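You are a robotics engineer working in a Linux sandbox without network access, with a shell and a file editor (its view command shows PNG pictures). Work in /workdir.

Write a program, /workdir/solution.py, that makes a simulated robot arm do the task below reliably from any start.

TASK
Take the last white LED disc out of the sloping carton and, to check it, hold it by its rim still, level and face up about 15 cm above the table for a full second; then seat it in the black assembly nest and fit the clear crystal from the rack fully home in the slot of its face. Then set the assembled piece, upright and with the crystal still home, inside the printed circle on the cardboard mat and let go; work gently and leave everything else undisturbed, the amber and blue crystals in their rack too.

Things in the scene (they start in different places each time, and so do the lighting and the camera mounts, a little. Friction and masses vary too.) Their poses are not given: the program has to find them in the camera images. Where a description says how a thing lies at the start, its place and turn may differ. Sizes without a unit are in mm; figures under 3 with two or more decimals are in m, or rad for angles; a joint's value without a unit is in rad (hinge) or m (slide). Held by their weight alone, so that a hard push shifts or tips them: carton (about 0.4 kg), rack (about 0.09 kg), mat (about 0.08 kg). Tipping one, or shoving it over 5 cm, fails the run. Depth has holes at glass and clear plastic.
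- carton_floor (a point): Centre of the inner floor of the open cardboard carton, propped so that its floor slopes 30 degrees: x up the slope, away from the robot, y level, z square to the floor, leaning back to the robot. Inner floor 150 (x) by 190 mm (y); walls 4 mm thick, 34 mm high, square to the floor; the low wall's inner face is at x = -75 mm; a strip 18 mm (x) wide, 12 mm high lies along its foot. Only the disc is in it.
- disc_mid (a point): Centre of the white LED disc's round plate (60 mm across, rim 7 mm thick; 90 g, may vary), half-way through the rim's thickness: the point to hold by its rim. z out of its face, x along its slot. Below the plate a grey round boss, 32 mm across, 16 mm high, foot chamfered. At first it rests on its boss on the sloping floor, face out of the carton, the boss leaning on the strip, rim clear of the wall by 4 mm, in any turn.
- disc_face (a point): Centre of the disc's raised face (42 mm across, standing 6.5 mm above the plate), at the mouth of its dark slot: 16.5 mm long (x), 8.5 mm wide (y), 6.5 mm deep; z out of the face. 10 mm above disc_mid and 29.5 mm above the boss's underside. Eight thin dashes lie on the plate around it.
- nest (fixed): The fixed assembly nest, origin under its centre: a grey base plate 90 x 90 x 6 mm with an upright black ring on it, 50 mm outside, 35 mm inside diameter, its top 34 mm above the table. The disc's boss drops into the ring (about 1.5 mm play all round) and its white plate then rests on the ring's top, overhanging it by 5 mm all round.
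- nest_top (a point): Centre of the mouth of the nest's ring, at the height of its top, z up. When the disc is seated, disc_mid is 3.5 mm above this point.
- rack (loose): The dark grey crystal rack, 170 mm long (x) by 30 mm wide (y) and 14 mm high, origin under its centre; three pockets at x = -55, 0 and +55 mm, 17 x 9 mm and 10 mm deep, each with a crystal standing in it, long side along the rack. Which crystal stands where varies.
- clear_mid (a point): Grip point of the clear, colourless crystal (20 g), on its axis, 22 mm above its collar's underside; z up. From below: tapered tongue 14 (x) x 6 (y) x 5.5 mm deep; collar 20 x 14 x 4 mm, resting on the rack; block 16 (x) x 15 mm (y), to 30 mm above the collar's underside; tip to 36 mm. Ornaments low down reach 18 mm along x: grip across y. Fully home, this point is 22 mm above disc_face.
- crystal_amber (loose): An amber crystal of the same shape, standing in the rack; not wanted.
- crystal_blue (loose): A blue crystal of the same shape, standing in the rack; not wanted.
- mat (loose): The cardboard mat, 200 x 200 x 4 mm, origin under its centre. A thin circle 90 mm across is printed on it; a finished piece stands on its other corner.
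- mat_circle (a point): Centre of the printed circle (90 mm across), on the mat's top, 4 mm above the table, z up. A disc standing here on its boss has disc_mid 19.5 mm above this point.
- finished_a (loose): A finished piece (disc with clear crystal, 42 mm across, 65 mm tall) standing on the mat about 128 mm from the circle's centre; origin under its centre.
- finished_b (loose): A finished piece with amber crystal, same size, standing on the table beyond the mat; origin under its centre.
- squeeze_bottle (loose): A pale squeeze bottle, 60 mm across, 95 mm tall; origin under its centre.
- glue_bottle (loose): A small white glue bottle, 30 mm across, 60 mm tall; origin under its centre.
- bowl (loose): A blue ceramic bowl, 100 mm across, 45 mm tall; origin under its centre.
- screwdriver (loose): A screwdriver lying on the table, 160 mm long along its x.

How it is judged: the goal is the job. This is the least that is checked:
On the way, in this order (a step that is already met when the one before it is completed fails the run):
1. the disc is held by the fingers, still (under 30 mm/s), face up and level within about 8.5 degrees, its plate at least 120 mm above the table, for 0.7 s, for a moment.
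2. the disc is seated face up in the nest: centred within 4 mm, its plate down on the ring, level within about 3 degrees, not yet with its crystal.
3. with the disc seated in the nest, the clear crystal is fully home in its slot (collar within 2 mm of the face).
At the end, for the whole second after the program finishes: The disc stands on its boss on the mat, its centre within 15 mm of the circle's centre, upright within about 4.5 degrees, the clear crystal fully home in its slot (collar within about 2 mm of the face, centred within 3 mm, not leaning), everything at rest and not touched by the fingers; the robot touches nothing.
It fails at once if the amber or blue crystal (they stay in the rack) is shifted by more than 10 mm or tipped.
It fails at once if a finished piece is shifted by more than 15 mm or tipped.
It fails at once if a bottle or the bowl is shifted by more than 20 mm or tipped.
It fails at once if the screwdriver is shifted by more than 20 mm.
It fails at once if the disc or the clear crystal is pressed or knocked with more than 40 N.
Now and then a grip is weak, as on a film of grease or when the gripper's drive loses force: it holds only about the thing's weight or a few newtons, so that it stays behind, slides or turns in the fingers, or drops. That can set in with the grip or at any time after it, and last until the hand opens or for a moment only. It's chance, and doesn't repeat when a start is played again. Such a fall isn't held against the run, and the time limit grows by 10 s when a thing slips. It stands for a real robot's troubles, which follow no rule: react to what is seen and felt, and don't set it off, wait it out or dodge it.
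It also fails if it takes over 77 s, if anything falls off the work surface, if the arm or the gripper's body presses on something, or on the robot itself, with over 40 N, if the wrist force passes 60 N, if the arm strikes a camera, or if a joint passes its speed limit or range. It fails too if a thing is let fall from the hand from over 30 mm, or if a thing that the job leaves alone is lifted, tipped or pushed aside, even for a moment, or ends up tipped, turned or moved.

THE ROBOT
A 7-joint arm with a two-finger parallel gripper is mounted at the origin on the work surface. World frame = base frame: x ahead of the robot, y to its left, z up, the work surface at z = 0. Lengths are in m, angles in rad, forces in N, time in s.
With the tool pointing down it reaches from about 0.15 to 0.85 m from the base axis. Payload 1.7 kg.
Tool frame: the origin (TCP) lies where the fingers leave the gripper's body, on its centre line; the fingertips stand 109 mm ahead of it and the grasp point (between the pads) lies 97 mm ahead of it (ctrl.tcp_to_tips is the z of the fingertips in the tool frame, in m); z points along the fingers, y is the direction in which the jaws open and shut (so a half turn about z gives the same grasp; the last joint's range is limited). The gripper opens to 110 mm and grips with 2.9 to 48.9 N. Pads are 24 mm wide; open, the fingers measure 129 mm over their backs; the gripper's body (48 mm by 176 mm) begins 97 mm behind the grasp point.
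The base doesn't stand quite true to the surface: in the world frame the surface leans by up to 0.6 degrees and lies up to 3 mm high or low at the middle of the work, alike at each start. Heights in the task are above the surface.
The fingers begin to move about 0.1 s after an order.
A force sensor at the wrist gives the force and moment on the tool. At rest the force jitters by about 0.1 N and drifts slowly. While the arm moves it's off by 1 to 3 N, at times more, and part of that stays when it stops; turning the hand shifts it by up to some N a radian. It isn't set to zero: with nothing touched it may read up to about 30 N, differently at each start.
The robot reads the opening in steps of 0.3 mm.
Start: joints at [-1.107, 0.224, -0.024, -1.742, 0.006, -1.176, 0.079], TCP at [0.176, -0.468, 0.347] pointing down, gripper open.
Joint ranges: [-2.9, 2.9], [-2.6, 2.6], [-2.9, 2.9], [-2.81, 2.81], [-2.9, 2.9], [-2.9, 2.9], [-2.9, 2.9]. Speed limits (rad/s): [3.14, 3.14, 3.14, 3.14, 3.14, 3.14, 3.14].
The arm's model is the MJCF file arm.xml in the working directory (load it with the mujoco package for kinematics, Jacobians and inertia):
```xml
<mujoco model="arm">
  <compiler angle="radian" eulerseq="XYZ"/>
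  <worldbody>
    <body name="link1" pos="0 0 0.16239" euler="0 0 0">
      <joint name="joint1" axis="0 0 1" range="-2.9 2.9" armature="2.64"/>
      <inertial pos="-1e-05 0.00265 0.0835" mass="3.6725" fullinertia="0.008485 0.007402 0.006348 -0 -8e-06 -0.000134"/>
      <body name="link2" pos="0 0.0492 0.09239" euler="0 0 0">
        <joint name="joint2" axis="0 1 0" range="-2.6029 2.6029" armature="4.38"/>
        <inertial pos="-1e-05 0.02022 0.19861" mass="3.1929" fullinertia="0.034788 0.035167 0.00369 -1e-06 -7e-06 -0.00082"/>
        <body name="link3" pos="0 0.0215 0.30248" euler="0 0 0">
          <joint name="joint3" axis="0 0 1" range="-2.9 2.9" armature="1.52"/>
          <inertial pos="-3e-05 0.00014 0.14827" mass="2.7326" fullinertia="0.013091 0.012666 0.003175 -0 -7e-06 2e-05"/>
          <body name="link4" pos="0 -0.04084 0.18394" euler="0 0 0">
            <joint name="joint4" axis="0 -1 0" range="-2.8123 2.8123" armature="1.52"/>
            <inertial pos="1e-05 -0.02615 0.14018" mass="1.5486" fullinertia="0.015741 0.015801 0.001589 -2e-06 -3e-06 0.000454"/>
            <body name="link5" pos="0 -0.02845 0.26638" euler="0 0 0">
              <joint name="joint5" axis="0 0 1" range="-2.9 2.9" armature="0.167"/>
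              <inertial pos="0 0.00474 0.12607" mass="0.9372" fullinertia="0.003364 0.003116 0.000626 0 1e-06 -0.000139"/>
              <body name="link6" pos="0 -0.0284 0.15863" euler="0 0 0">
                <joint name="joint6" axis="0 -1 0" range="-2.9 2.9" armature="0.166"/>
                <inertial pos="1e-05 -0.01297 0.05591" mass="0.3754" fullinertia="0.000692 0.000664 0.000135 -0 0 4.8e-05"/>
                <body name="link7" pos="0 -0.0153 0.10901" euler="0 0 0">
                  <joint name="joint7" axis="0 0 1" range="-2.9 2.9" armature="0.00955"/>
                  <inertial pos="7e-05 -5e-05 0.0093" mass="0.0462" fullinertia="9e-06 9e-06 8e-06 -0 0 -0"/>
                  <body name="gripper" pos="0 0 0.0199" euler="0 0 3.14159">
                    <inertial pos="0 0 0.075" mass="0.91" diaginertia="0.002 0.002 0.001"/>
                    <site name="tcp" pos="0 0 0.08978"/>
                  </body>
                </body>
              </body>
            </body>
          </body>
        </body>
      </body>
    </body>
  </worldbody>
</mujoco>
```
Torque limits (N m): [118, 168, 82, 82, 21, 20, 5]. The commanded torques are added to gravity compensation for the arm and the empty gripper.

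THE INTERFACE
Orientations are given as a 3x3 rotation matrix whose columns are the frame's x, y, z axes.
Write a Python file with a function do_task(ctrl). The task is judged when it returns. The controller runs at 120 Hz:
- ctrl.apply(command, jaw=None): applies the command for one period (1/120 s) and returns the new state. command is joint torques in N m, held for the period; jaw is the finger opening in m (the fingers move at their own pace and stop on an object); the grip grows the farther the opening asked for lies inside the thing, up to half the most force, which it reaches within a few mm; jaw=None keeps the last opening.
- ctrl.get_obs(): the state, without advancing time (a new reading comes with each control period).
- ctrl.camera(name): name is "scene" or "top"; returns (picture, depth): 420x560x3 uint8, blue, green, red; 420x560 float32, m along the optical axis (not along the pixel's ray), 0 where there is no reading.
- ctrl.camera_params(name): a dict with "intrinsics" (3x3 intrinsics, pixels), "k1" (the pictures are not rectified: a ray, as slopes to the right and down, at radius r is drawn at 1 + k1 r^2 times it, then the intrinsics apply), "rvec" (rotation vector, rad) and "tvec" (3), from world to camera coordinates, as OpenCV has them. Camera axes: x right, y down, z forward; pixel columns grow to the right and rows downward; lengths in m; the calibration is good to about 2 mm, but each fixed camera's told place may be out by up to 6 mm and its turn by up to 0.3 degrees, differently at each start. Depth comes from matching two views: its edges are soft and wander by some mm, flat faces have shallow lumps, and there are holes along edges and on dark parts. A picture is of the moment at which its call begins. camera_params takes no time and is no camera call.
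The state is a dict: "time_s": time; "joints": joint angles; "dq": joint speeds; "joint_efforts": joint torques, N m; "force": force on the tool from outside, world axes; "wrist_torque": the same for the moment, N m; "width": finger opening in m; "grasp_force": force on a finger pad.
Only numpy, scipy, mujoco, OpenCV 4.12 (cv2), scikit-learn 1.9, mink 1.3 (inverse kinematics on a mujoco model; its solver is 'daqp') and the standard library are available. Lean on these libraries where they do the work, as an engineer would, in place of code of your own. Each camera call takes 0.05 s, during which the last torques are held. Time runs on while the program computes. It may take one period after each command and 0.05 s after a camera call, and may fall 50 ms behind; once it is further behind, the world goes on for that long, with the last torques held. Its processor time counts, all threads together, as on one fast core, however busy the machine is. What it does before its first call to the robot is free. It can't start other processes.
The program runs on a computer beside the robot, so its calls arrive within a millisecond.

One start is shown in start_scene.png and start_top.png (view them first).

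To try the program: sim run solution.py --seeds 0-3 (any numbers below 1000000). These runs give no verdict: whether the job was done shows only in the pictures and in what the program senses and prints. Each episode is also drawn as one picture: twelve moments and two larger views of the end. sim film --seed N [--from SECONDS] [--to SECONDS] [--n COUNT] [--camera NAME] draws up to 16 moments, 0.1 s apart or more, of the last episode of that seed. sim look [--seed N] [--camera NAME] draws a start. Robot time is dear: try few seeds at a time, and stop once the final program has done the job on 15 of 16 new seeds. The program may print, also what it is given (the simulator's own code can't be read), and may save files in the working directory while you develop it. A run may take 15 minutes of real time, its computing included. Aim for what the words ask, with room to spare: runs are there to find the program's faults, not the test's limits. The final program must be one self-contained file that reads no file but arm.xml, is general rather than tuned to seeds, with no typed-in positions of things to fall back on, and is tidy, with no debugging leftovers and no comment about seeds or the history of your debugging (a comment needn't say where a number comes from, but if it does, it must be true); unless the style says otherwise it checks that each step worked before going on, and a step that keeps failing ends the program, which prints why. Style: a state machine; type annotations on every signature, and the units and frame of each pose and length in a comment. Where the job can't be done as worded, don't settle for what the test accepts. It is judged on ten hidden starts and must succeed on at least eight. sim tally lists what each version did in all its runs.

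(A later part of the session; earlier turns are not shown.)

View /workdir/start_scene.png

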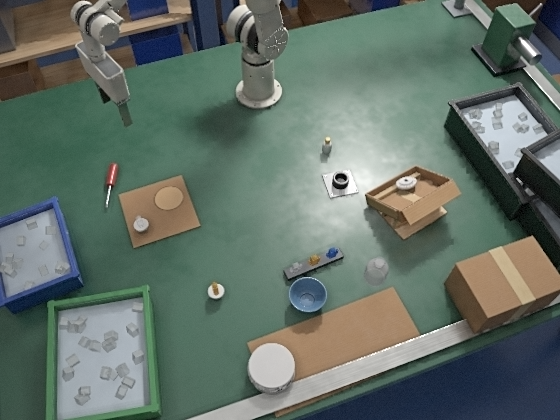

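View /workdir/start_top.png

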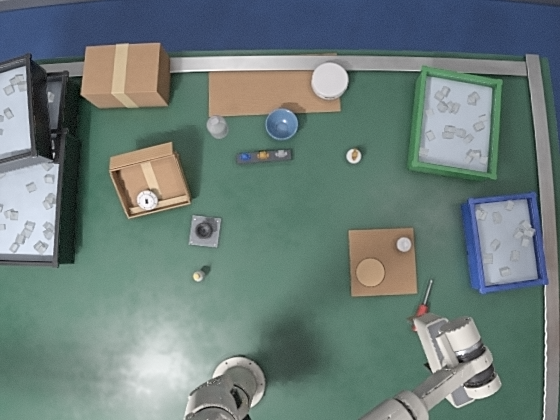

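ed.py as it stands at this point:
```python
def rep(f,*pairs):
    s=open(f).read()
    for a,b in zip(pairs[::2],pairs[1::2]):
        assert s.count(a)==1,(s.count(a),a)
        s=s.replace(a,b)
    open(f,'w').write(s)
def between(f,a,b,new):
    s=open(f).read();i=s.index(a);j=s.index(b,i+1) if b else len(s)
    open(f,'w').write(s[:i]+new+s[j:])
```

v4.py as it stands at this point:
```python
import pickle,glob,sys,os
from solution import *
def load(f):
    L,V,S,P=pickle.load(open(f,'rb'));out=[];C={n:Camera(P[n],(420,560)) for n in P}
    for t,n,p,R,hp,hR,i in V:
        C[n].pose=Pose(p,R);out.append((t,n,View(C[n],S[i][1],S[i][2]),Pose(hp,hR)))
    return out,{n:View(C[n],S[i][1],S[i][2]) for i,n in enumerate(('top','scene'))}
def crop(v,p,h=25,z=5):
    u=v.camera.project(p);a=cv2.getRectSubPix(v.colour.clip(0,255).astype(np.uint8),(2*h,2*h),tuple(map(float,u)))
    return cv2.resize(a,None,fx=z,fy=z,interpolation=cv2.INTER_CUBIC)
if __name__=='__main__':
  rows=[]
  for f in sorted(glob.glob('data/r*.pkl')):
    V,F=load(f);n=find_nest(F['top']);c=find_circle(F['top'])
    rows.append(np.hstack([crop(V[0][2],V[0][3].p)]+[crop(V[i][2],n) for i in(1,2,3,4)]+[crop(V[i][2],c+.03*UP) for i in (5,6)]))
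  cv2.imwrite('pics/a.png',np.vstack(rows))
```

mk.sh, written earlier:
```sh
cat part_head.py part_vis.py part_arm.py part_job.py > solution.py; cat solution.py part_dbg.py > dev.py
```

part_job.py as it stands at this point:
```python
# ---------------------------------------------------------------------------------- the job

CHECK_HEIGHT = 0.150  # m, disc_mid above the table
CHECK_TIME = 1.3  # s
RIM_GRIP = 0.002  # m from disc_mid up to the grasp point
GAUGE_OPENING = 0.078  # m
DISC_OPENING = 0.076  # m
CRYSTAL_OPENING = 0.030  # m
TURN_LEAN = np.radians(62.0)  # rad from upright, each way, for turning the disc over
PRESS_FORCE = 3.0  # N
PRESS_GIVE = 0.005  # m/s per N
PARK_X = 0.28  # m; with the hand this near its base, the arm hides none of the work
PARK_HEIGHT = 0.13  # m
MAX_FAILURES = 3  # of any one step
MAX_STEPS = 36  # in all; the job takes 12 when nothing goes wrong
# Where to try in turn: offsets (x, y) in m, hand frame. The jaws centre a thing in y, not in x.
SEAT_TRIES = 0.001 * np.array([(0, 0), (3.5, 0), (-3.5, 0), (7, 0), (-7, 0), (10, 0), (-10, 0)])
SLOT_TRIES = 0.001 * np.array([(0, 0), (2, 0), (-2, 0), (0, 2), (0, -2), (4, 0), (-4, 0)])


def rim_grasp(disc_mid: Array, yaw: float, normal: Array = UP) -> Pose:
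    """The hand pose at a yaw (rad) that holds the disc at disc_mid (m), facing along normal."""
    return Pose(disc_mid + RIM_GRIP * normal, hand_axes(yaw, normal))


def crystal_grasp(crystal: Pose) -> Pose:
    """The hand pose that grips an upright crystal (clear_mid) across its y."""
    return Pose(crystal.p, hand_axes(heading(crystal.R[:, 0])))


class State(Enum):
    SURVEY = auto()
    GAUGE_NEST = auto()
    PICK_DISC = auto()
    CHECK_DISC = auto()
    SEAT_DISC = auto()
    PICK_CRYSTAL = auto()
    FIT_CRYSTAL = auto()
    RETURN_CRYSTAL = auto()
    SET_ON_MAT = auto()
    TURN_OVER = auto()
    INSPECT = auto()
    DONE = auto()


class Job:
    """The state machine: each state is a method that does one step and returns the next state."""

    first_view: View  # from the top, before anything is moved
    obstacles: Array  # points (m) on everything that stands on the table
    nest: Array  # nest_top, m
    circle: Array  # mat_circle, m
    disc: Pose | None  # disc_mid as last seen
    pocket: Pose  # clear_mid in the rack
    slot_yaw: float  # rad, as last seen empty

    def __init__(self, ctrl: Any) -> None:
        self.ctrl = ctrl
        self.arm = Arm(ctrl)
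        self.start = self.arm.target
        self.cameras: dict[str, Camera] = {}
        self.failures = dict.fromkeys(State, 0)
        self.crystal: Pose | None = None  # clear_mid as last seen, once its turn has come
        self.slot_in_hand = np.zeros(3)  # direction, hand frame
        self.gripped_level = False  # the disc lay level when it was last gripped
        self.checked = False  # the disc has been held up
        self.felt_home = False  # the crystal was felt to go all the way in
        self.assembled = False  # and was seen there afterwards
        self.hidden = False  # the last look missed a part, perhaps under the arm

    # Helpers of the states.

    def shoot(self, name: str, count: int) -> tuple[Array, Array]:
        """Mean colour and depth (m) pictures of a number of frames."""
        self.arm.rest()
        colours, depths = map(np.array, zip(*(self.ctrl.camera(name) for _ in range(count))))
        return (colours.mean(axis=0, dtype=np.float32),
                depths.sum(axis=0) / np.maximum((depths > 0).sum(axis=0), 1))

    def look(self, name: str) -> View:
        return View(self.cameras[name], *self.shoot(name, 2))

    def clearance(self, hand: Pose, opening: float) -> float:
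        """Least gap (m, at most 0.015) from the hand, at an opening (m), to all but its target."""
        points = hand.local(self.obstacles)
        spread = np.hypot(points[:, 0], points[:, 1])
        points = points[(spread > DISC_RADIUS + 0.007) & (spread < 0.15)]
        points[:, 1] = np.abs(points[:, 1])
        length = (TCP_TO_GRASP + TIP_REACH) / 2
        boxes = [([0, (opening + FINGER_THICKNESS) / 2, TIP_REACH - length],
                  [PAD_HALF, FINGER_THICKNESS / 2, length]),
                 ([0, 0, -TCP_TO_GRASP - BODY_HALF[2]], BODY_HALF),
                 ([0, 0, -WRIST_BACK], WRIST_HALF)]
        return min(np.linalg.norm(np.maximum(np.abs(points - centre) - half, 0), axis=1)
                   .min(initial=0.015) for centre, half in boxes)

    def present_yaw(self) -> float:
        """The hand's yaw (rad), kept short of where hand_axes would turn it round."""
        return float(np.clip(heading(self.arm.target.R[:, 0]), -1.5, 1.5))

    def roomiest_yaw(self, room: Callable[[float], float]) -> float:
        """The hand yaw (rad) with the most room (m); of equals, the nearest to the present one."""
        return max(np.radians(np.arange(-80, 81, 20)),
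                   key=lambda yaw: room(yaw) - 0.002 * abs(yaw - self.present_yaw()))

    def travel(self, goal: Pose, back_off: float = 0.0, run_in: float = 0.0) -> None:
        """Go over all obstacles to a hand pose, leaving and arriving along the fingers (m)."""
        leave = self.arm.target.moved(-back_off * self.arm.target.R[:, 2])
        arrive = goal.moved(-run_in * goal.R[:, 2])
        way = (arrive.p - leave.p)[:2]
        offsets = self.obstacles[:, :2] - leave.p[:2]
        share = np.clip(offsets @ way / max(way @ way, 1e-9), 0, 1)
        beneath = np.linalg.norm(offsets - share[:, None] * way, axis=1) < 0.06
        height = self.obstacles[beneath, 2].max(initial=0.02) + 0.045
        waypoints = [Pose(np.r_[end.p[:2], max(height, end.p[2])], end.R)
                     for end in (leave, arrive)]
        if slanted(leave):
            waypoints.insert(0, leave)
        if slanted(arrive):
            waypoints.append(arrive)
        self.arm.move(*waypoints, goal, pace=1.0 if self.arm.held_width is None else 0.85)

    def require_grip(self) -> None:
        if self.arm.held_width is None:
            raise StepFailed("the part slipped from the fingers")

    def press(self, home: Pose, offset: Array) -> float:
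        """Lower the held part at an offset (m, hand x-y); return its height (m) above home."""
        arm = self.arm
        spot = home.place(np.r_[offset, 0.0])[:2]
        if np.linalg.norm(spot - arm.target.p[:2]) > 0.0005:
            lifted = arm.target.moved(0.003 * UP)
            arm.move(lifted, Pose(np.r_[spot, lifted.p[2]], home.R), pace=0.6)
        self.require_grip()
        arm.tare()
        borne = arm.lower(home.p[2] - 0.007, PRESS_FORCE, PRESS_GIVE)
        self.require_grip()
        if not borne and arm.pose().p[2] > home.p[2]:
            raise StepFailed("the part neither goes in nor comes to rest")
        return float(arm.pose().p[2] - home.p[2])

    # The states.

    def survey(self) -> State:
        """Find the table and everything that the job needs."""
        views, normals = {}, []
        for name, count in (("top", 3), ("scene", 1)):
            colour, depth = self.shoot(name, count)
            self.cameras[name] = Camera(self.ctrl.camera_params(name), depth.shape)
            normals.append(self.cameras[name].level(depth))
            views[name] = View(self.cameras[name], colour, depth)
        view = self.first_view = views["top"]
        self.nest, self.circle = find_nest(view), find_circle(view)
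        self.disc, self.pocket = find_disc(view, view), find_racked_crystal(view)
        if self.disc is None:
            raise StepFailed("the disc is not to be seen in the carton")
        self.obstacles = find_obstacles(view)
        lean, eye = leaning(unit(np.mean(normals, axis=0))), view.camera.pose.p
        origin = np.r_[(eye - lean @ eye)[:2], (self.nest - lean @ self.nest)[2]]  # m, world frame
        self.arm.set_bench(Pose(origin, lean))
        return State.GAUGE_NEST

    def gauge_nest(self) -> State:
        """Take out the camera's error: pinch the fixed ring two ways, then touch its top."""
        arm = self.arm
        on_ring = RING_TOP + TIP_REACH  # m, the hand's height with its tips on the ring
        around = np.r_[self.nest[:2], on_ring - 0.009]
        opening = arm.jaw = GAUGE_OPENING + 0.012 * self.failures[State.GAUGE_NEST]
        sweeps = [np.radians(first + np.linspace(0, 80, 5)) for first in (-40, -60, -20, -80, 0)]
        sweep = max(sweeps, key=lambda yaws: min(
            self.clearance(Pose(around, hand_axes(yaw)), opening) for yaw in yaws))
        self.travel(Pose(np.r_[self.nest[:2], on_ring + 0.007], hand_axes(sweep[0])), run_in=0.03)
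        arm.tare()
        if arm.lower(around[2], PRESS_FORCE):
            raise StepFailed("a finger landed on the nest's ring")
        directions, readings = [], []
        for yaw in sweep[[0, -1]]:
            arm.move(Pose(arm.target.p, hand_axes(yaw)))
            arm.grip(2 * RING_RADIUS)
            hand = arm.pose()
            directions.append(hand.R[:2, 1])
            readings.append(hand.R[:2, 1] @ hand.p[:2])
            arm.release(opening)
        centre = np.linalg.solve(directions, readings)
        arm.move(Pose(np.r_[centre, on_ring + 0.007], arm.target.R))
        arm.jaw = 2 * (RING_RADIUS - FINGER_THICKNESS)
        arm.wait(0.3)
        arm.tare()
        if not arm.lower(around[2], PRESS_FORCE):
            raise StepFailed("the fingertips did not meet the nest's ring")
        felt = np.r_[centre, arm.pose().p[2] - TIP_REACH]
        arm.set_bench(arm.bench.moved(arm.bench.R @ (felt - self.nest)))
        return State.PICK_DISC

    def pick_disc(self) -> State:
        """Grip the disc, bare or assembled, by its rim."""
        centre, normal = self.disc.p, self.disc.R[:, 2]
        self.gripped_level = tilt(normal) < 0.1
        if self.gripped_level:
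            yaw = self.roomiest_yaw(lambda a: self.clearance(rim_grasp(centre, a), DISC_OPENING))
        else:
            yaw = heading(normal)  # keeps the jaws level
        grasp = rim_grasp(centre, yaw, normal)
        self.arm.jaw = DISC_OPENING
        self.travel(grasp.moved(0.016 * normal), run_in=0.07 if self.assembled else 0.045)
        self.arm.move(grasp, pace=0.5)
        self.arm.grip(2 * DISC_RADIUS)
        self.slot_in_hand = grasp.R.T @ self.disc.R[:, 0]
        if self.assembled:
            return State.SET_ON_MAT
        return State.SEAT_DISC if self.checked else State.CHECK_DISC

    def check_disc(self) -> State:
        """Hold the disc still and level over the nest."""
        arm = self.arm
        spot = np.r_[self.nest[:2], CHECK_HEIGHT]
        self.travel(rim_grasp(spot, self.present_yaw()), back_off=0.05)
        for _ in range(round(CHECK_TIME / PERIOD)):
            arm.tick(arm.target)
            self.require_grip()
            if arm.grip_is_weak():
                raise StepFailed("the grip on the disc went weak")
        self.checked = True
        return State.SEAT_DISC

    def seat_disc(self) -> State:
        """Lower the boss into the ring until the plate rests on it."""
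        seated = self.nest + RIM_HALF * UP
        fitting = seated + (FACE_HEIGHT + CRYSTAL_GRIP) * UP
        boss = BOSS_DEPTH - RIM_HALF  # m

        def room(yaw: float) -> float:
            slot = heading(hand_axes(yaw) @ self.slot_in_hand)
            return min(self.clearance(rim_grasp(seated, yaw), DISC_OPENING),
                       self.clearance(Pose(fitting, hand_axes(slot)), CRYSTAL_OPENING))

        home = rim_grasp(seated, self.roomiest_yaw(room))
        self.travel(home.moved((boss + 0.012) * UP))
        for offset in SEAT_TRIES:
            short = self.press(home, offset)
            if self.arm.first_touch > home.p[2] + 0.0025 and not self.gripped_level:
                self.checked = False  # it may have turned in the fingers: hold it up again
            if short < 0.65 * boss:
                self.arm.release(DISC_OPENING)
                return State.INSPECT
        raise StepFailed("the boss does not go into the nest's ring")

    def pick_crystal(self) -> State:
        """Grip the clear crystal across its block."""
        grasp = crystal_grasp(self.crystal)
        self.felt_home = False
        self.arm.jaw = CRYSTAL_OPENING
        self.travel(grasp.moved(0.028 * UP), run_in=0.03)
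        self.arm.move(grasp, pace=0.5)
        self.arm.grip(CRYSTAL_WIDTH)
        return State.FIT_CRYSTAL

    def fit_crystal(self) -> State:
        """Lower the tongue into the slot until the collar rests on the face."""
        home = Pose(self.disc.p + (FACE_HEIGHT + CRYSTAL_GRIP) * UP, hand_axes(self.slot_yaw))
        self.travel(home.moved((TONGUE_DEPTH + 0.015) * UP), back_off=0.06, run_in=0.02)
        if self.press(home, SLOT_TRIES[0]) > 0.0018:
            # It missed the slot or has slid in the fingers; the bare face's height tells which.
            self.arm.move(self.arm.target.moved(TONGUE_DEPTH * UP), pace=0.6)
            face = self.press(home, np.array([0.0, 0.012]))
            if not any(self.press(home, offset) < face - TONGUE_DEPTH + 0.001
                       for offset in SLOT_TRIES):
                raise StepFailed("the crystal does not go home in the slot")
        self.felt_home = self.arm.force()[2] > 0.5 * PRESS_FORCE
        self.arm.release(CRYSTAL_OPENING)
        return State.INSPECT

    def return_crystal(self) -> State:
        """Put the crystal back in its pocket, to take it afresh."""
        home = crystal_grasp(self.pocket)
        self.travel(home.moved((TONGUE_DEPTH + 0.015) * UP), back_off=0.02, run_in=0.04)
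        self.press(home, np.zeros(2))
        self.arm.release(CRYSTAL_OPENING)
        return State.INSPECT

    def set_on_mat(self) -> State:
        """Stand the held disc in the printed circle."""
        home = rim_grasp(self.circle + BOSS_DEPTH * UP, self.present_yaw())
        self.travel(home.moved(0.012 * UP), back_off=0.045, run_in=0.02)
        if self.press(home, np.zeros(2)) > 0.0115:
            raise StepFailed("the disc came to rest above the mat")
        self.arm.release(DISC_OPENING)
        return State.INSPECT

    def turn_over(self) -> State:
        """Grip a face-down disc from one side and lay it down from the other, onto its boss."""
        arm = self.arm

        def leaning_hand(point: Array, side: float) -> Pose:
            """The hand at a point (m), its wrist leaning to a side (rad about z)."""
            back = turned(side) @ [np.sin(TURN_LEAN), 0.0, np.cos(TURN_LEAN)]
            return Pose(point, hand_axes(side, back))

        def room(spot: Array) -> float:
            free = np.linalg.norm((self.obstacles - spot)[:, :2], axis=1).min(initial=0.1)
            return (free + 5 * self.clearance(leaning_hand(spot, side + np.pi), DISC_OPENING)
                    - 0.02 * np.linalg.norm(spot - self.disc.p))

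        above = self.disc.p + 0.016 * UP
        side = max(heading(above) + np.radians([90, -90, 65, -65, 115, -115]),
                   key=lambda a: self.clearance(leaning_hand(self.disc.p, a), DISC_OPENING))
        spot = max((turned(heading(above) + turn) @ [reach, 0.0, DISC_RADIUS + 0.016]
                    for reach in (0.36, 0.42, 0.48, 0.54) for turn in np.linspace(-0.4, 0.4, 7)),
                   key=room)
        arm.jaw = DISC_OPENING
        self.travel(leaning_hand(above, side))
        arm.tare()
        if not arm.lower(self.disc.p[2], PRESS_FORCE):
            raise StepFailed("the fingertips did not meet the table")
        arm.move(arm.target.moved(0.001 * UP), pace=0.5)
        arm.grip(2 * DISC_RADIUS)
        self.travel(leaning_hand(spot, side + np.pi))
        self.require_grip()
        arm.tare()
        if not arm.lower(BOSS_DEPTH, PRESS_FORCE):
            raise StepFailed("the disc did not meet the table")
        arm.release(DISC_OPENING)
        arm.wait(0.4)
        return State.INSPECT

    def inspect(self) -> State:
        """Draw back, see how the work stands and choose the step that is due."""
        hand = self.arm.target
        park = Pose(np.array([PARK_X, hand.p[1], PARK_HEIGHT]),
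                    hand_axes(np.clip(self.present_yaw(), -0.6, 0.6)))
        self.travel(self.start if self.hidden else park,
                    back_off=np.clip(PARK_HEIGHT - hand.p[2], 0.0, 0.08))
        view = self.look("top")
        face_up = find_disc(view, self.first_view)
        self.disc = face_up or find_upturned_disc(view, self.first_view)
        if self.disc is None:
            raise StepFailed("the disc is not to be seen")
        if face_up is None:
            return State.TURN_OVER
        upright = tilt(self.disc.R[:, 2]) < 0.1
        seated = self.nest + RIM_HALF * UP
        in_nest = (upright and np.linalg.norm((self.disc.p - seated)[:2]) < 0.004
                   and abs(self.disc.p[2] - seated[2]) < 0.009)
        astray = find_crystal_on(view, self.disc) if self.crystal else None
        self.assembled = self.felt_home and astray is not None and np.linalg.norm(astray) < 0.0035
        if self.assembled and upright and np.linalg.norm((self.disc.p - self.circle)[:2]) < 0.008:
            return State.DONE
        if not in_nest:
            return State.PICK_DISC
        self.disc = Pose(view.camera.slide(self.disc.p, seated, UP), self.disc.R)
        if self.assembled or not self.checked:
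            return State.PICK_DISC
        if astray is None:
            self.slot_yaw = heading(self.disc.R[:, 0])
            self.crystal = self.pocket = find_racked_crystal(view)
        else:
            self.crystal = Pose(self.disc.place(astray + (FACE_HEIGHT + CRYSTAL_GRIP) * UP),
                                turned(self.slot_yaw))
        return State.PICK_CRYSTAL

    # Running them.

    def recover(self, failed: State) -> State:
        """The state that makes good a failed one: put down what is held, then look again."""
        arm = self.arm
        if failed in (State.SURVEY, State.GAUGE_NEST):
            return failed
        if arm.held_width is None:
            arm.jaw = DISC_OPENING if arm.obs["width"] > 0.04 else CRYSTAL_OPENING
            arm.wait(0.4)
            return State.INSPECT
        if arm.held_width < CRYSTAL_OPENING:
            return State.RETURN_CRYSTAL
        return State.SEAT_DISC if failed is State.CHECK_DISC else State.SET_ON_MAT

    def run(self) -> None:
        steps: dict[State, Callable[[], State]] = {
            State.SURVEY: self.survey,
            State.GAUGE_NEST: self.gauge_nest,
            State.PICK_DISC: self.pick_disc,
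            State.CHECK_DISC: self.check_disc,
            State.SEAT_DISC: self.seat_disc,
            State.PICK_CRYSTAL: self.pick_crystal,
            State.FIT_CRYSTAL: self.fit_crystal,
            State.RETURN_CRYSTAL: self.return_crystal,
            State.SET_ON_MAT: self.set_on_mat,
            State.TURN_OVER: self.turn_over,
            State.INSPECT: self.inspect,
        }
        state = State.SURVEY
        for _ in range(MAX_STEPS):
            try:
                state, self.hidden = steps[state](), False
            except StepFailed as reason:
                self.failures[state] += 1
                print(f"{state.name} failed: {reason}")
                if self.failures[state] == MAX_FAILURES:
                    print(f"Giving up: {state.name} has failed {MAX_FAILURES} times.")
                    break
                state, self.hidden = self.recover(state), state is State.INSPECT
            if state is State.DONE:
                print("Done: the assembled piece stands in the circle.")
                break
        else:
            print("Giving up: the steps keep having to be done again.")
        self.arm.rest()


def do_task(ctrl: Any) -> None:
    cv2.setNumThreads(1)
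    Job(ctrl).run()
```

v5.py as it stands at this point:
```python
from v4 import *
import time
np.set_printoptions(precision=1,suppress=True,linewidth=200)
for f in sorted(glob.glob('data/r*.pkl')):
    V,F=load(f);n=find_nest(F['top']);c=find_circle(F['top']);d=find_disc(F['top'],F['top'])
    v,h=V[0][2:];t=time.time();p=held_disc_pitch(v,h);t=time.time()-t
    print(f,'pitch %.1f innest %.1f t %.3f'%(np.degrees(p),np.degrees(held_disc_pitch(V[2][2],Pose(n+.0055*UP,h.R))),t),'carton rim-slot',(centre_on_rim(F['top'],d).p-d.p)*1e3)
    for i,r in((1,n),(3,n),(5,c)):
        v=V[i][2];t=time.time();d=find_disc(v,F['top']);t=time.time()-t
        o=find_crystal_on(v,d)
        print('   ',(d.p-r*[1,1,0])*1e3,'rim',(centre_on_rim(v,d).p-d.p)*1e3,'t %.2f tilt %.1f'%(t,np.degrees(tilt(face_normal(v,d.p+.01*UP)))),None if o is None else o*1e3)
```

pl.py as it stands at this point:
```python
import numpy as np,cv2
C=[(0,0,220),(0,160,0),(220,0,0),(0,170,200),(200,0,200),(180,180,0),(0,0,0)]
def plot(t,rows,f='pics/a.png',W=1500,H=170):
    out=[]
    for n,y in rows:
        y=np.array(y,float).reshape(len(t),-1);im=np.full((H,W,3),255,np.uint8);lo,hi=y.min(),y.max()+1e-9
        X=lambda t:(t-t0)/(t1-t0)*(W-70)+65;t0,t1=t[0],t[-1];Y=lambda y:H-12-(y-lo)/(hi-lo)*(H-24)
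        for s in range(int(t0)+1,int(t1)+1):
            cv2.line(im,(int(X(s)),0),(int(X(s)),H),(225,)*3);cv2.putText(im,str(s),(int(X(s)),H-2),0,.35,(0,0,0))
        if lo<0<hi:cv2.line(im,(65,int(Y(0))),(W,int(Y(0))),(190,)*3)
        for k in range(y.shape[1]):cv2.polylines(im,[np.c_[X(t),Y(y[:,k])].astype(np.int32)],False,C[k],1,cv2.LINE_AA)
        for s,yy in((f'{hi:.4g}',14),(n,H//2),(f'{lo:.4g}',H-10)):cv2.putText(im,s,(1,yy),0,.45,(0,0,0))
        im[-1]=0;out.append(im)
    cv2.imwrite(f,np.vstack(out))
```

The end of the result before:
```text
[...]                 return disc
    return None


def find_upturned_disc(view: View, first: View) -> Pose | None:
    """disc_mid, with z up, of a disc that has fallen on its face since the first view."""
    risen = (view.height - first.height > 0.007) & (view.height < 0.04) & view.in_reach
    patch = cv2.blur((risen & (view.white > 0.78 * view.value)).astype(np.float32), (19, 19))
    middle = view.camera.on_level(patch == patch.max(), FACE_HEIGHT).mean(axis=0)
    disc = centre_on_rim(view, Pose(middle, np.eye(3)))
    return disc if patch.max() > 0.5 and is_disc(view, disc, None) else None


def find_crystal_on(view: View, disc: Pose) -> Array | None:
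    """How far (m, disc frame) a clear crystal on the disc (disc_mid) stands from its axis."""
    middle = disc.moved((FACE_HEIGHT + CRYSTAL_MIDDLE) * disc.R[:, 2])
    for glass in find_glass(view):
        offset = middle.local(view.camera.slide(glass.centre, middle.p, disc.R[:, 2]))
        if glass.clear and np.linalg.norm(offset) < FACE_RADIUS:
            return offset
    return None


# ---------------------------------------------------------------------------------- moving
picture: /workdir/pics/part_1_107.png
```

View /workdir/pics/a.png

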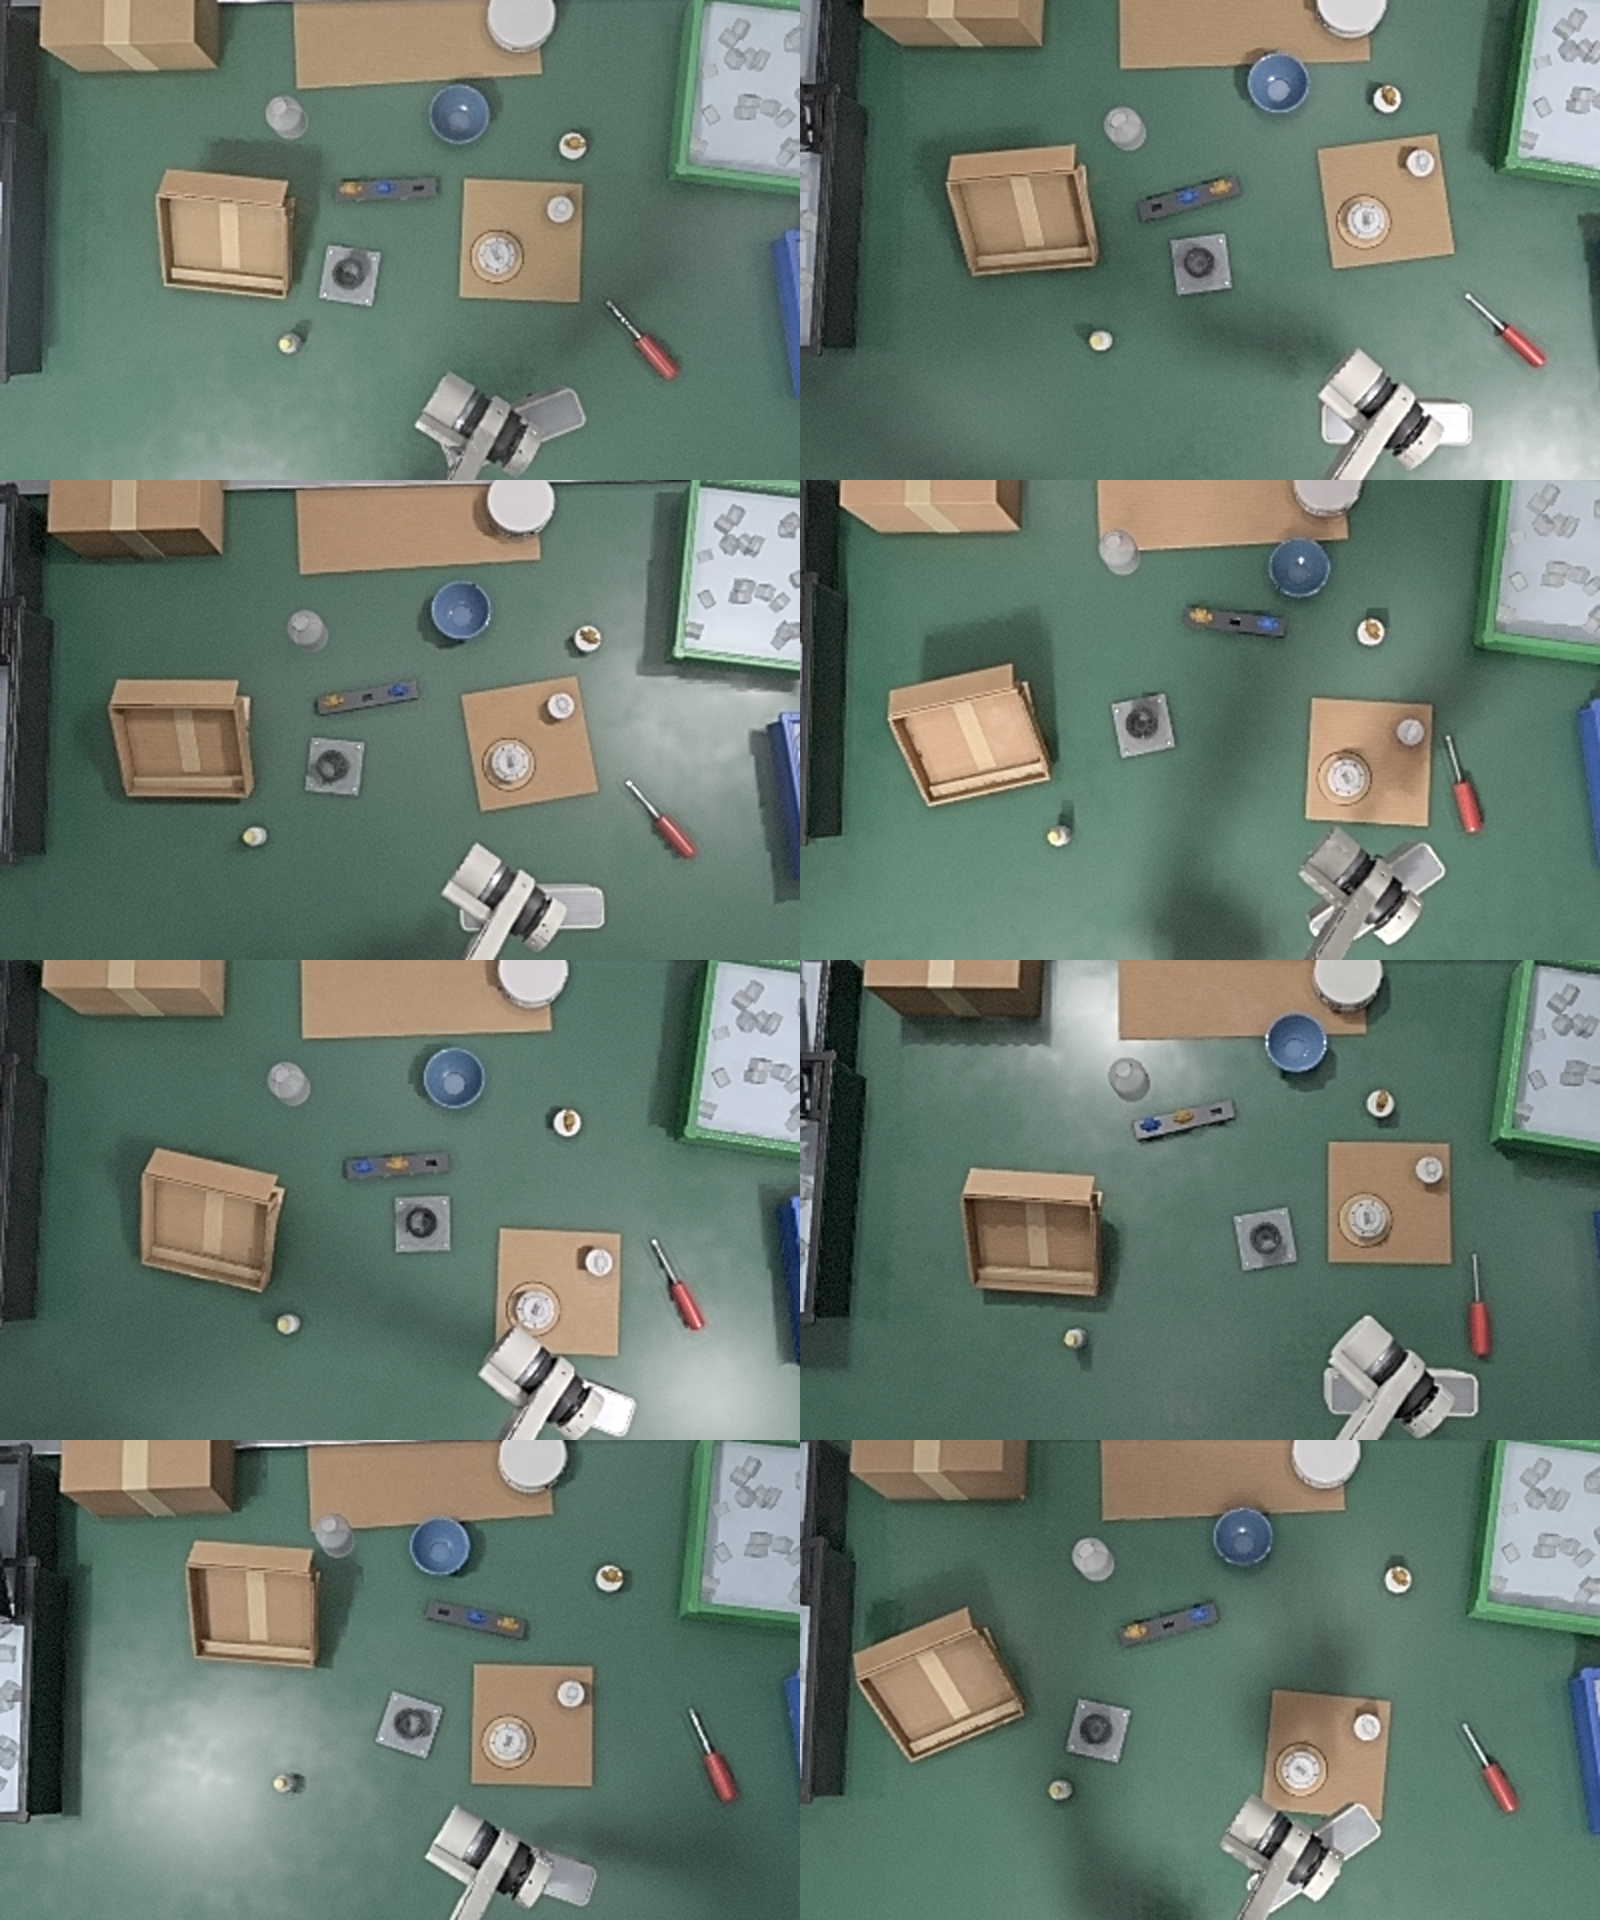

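```bash
cd /workdir; sim film --seed 107 --from 10 --to 27 --n 16; cat > k2.py <<'E'
exec(open('k1.py').read().split('for x,y')[0])
rng=np.random.default_rng(0);R=[]
for i in range(150):
    x,y,yaw=rng.uniform(.4,.67),rng.uniform(.1,.35),rng.uniform(-.42,.42);nx,ny=rng.uniform(.39,.57),rng.uniform(-.15,.1)
    c=C();a=Arm(c);a.move(Pose(np.array([nx,ny,.12]),hand_axes(.7)),pace=3);n=np.array([-.5*np.cos(yaw),-.5*np.sin(yaw),.866]);g=Pose(np.array([x,y,.047]),hand_axes(yaw,n));c.Q=[];t=c.t
    try:
        a.move(Pose(np.r_[(g.p+.06*n)[:2],.125],g.R),g.moved(.06*n),g.moved(.016*n));a.move(g,pace=.5);a.move(g.moved(.05*n),Pose(np.r_[(g.p+.05*n)[:2],.125],g.R),Pose(np.array([nx,ny,.15]),hand_axes(yaw)),pace=.85);Q=np.array(c.Q)
        R.append((c.t-t,abs(np.diff(Q,axis=0)).max()*120,abs(Q[:,3]).max(),abs(Q[:,6]).max(),x,y,yaw))
    except StepFailed as e: print(x,y,yaw,e)
R=np.array(R);print(R.max(0).round(2),np.median(R[:,0]));print(R[np.argsort(-R[:,0])[:8]].round(2));print(R[np.argsort(-R[:,2])[:4]].round(2))
for y in(-.4,-.15,0,.12,.3):
    c=C();a=Arm(c);a.move(Pose(np.array([.45,y,.12]),hand_axes(0)));a.move(Pose(np.array([.24,y,.13]),hand_axes(.6)));print(a.plan.q.round(2))
E
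python k2.py
```

View /workdir/pics/part_2_107.png

```text
picture: /workdir/pics/part_2_107.png
[16.34  2.45  2.71  2.38  0.67  0.35  0.42] 5.691666666666807
[[16.34  2.45  2.45  1.47  0.41  0.13  0.14]
 [ 7.58  1.96  2.27  1.32  0.4   0.19 -0.35]
 [ 7.45  1.98  2.21  1.16  0.4   0.24 -0.26]
 [ 7.43  1.97  2.21  1.12  0.42  0.23 -0.28]
 [ 7.18  2.39  2.33  1.71  0.41  0.15  0.37]
 [ 7.06  2.18  2.28  0.83  0.44  0.16 -0.04]
 [ 7.03  1.97  2.18  1.08  0.45  0.2  -0.37]
 [ 6.88  1.96  2.22  1.    0.43  0.25 -0.19]]
[[ 6.46  2.18  2.71  2.38  0.42  0.16  0.06]
 [16.34  2.45  2.45  1.47  0.41  0.13  0.14]
 [ 7.18  2.39  2.33  1.71  0.41  0.15  0.37]
 [ 6.65  2.25  2.28  1.47  0.43  0.16  0.26]]
[-0.94  0.29  0.   -1.98 -0.   -0.87 -1.54]
[-0.41 -0.05 -0.   -2.39 -0.   -0.8  -1.01]
[ 0.18 -0.15 -0.   -2.48 -0.   -0.82 -0.42]
[ 0.62 -0.09  0.   -2.42  0.   -0.81  0.02]
[ 1.01  0.15  0.   -2.18  0.   -0.82  0.41]
```

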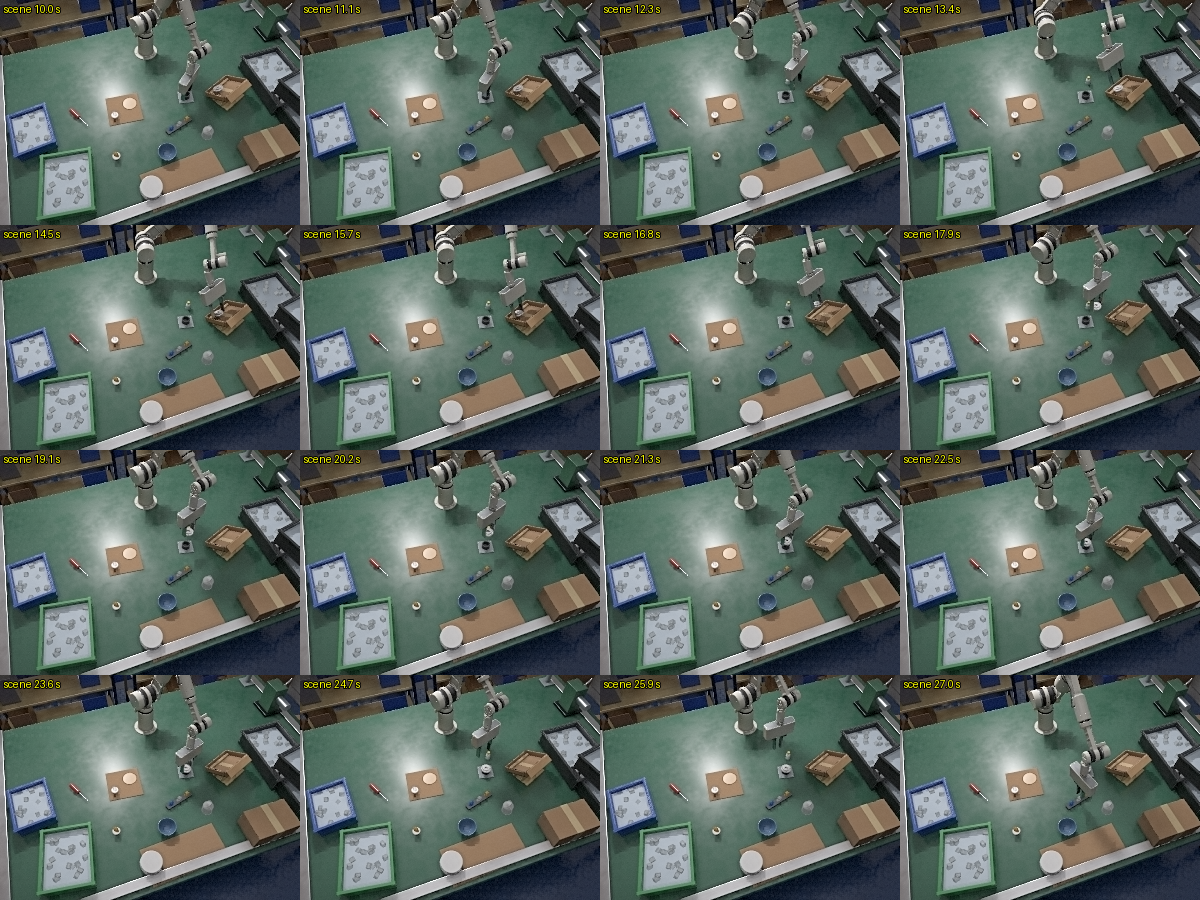

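View /workdir/pics/part_1_107.png

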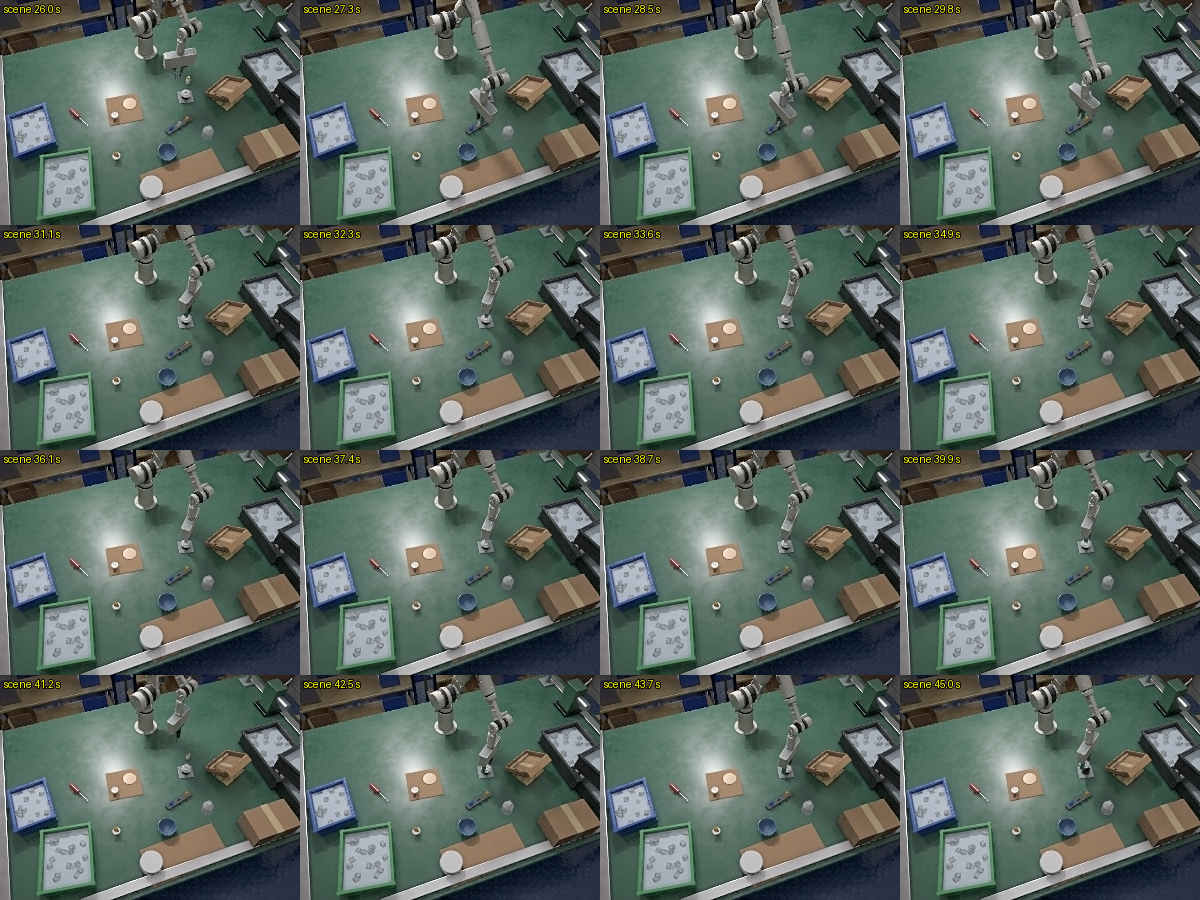

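```bash
cd /workdir; python - <<'E'
from ed import *
rep('part_job.py','PARK_X = 0.28  # m; with the hand this near its base, the arm hides none of the work','PARK_X = 0.245  # m; drawn back this far, the arm leaves the work in the top camera\'s sight',
'''tells which.
''','''tells which.
            print("The crystal stopped high: feeling for the slot.")
''','''                self.checked = False  # it may have turned in the fingers: hold it up again
''','''                print("The disc touched early and may not have been level: its check is void.")
                self.checked = False
''')
E
sh mk.sh; sim run dev.py --seeds 107; python - <<'E'
from v4 import *
f=max(glob.glob('data/r*.pkl'),key=os.path.getmtime);V,F=load(f);v=V[0][2]
def patch(v,pose,h,s=.0002):
    x,y=np.mgrid[h:-h:-s,h:-h:-s];im=v.camera.sample(v.colour,pose.place(np.dstack([x,y,0*x]))).clip(0,255).astype(np.uint8)
    im=cv2.resize(im,(500,500));cv2.drawMarker(im,(250,250),(0,0,255),0,500);return im
d=find_disc(v,F['top']);c=find_racked_crystal(v);print((centre_on_rim(v,d).p-d.p)*1e3,[(c.local(g.centre)*1e3).round(1) for g in find_glass(v) if np.linalg.norm(g.centre-c.p)<.12])
cv2.imwrite('pics/a.png',np.hstack([patch(v,d.moved(.0067*UP),.04),patch(v,c.moved(-.013*UP),.04),patch(V[1][2],d.moved(.0067*UP),.04)]))
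E
```

View /workdir/pics/a.png

```text
seed 107: ran (51.84 s, 0.42 s of it while the program computed)
  peaks (forces smoothed over 0.04 s; joint_speed as a share of its limit): {'wrist_N': 9.06, 'joint_speed': 0.66}
  printed:
      0.5 survey -> GAUGE_NEST id 4551 nest [455.1  95.7  34. ] circ [ 388. -242.    4.] disc [487.7 293.5  46.2] yaw -122 tilt 30 cry None
      4.6    lower False [455.1  95.7  36.7] [-0.1 -0.1 -0.6] first -inf
      5.9    grip [457.4  98.3  36.6] w 50.1 jaw 49.6 F 12.7
      9.9    grip [455.3 100.6  36.7] w 48.9 jaw 48.4 F 15.3
     11.5    lower True [455.  100.2  50. ] [-1.2  0.1  8.4] first 49.8
     11.5 gauge_nest -> PICK_DISC [ 1.7 11.   4.3]
     16.1    grip [487.  292.9  48. ] w 59.6 jaw 59.2 F 12.6
     16.1 pick_disc -> CHECK_DISC 
     20.3 check_disc -> SEAT_DISC 
     23.9    lower True [455.2  95.7  39.8] [-0.7 -0.1  4.9] first 39.8
     24.2 seat_disc -> INSPECT 
     25.7 inspect -> PICK_CRYSTAL disc [455.9  97.1  37.5] yaw -134 tilt 0 cry [633.2 -20.   36. ] yaw -75 tilt 0
     29.3    grip [633.1 -19.9  36. ] w 14.9 jaw 14.6 F 13.5
     29.3 pick_crystal -> FIT_CRYSTAL 
     34.0    lower True [456.   97.   75.1] [-0.1  0.3  3.1] first 75.2
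    The crystal stopped high: feeling for the slot.
     35.9    lower True [464.5  88.8  75.4] [-0.6 -0.1  5.3] first 75.3
     37.3    lower True [455.9  97.2  75.1] [-0.2  0.2  3.3] first 75.2
     38.2    lower True [457.2  98.7  75.4] [-0.3  0.7  3.9] first 75.2
     39.7    lower True [454.6  95.5  70. ] [-0.2 -0.9  5.1] first 70.0
     40.0 fit_crystal -> INSPECT 
     41.5 inspect -> PICK_DISC disc [455.   97.   37.5] yaw 0 tilt 0 cry [633.2 -20.   36. ] yaw -75 tilt 0
     44.9    grip [455.   97.1  39.4] w 59.6 jaw 59.2 F 12.6
     44.9 pick_disc -> SET_ON_MAT 
     48.6    lower True [ 388.  -242.    24.4] [-0.6 -0.1  5.5] first 24.3
     48.9 set_on_mat -> INSPECT 
     50.4 inspect -> DONE disc [ 387.  -240.9   25.7] yaw 0 tilt 0 cry [633.2 -20.   36. ] yaw -75 tilt 0
    Done: the assembled piece stands in the circle.
seed 107 drawn, picture: /workdir/pics/film_38_107.png
1 run
[-0.79505274 -0.03223257  0.        ] [array([56.1,  0. , -8. ]), array([ 0.3,  0. , -8. ]), array([-54.5,   0. ,  -8. ])]
```

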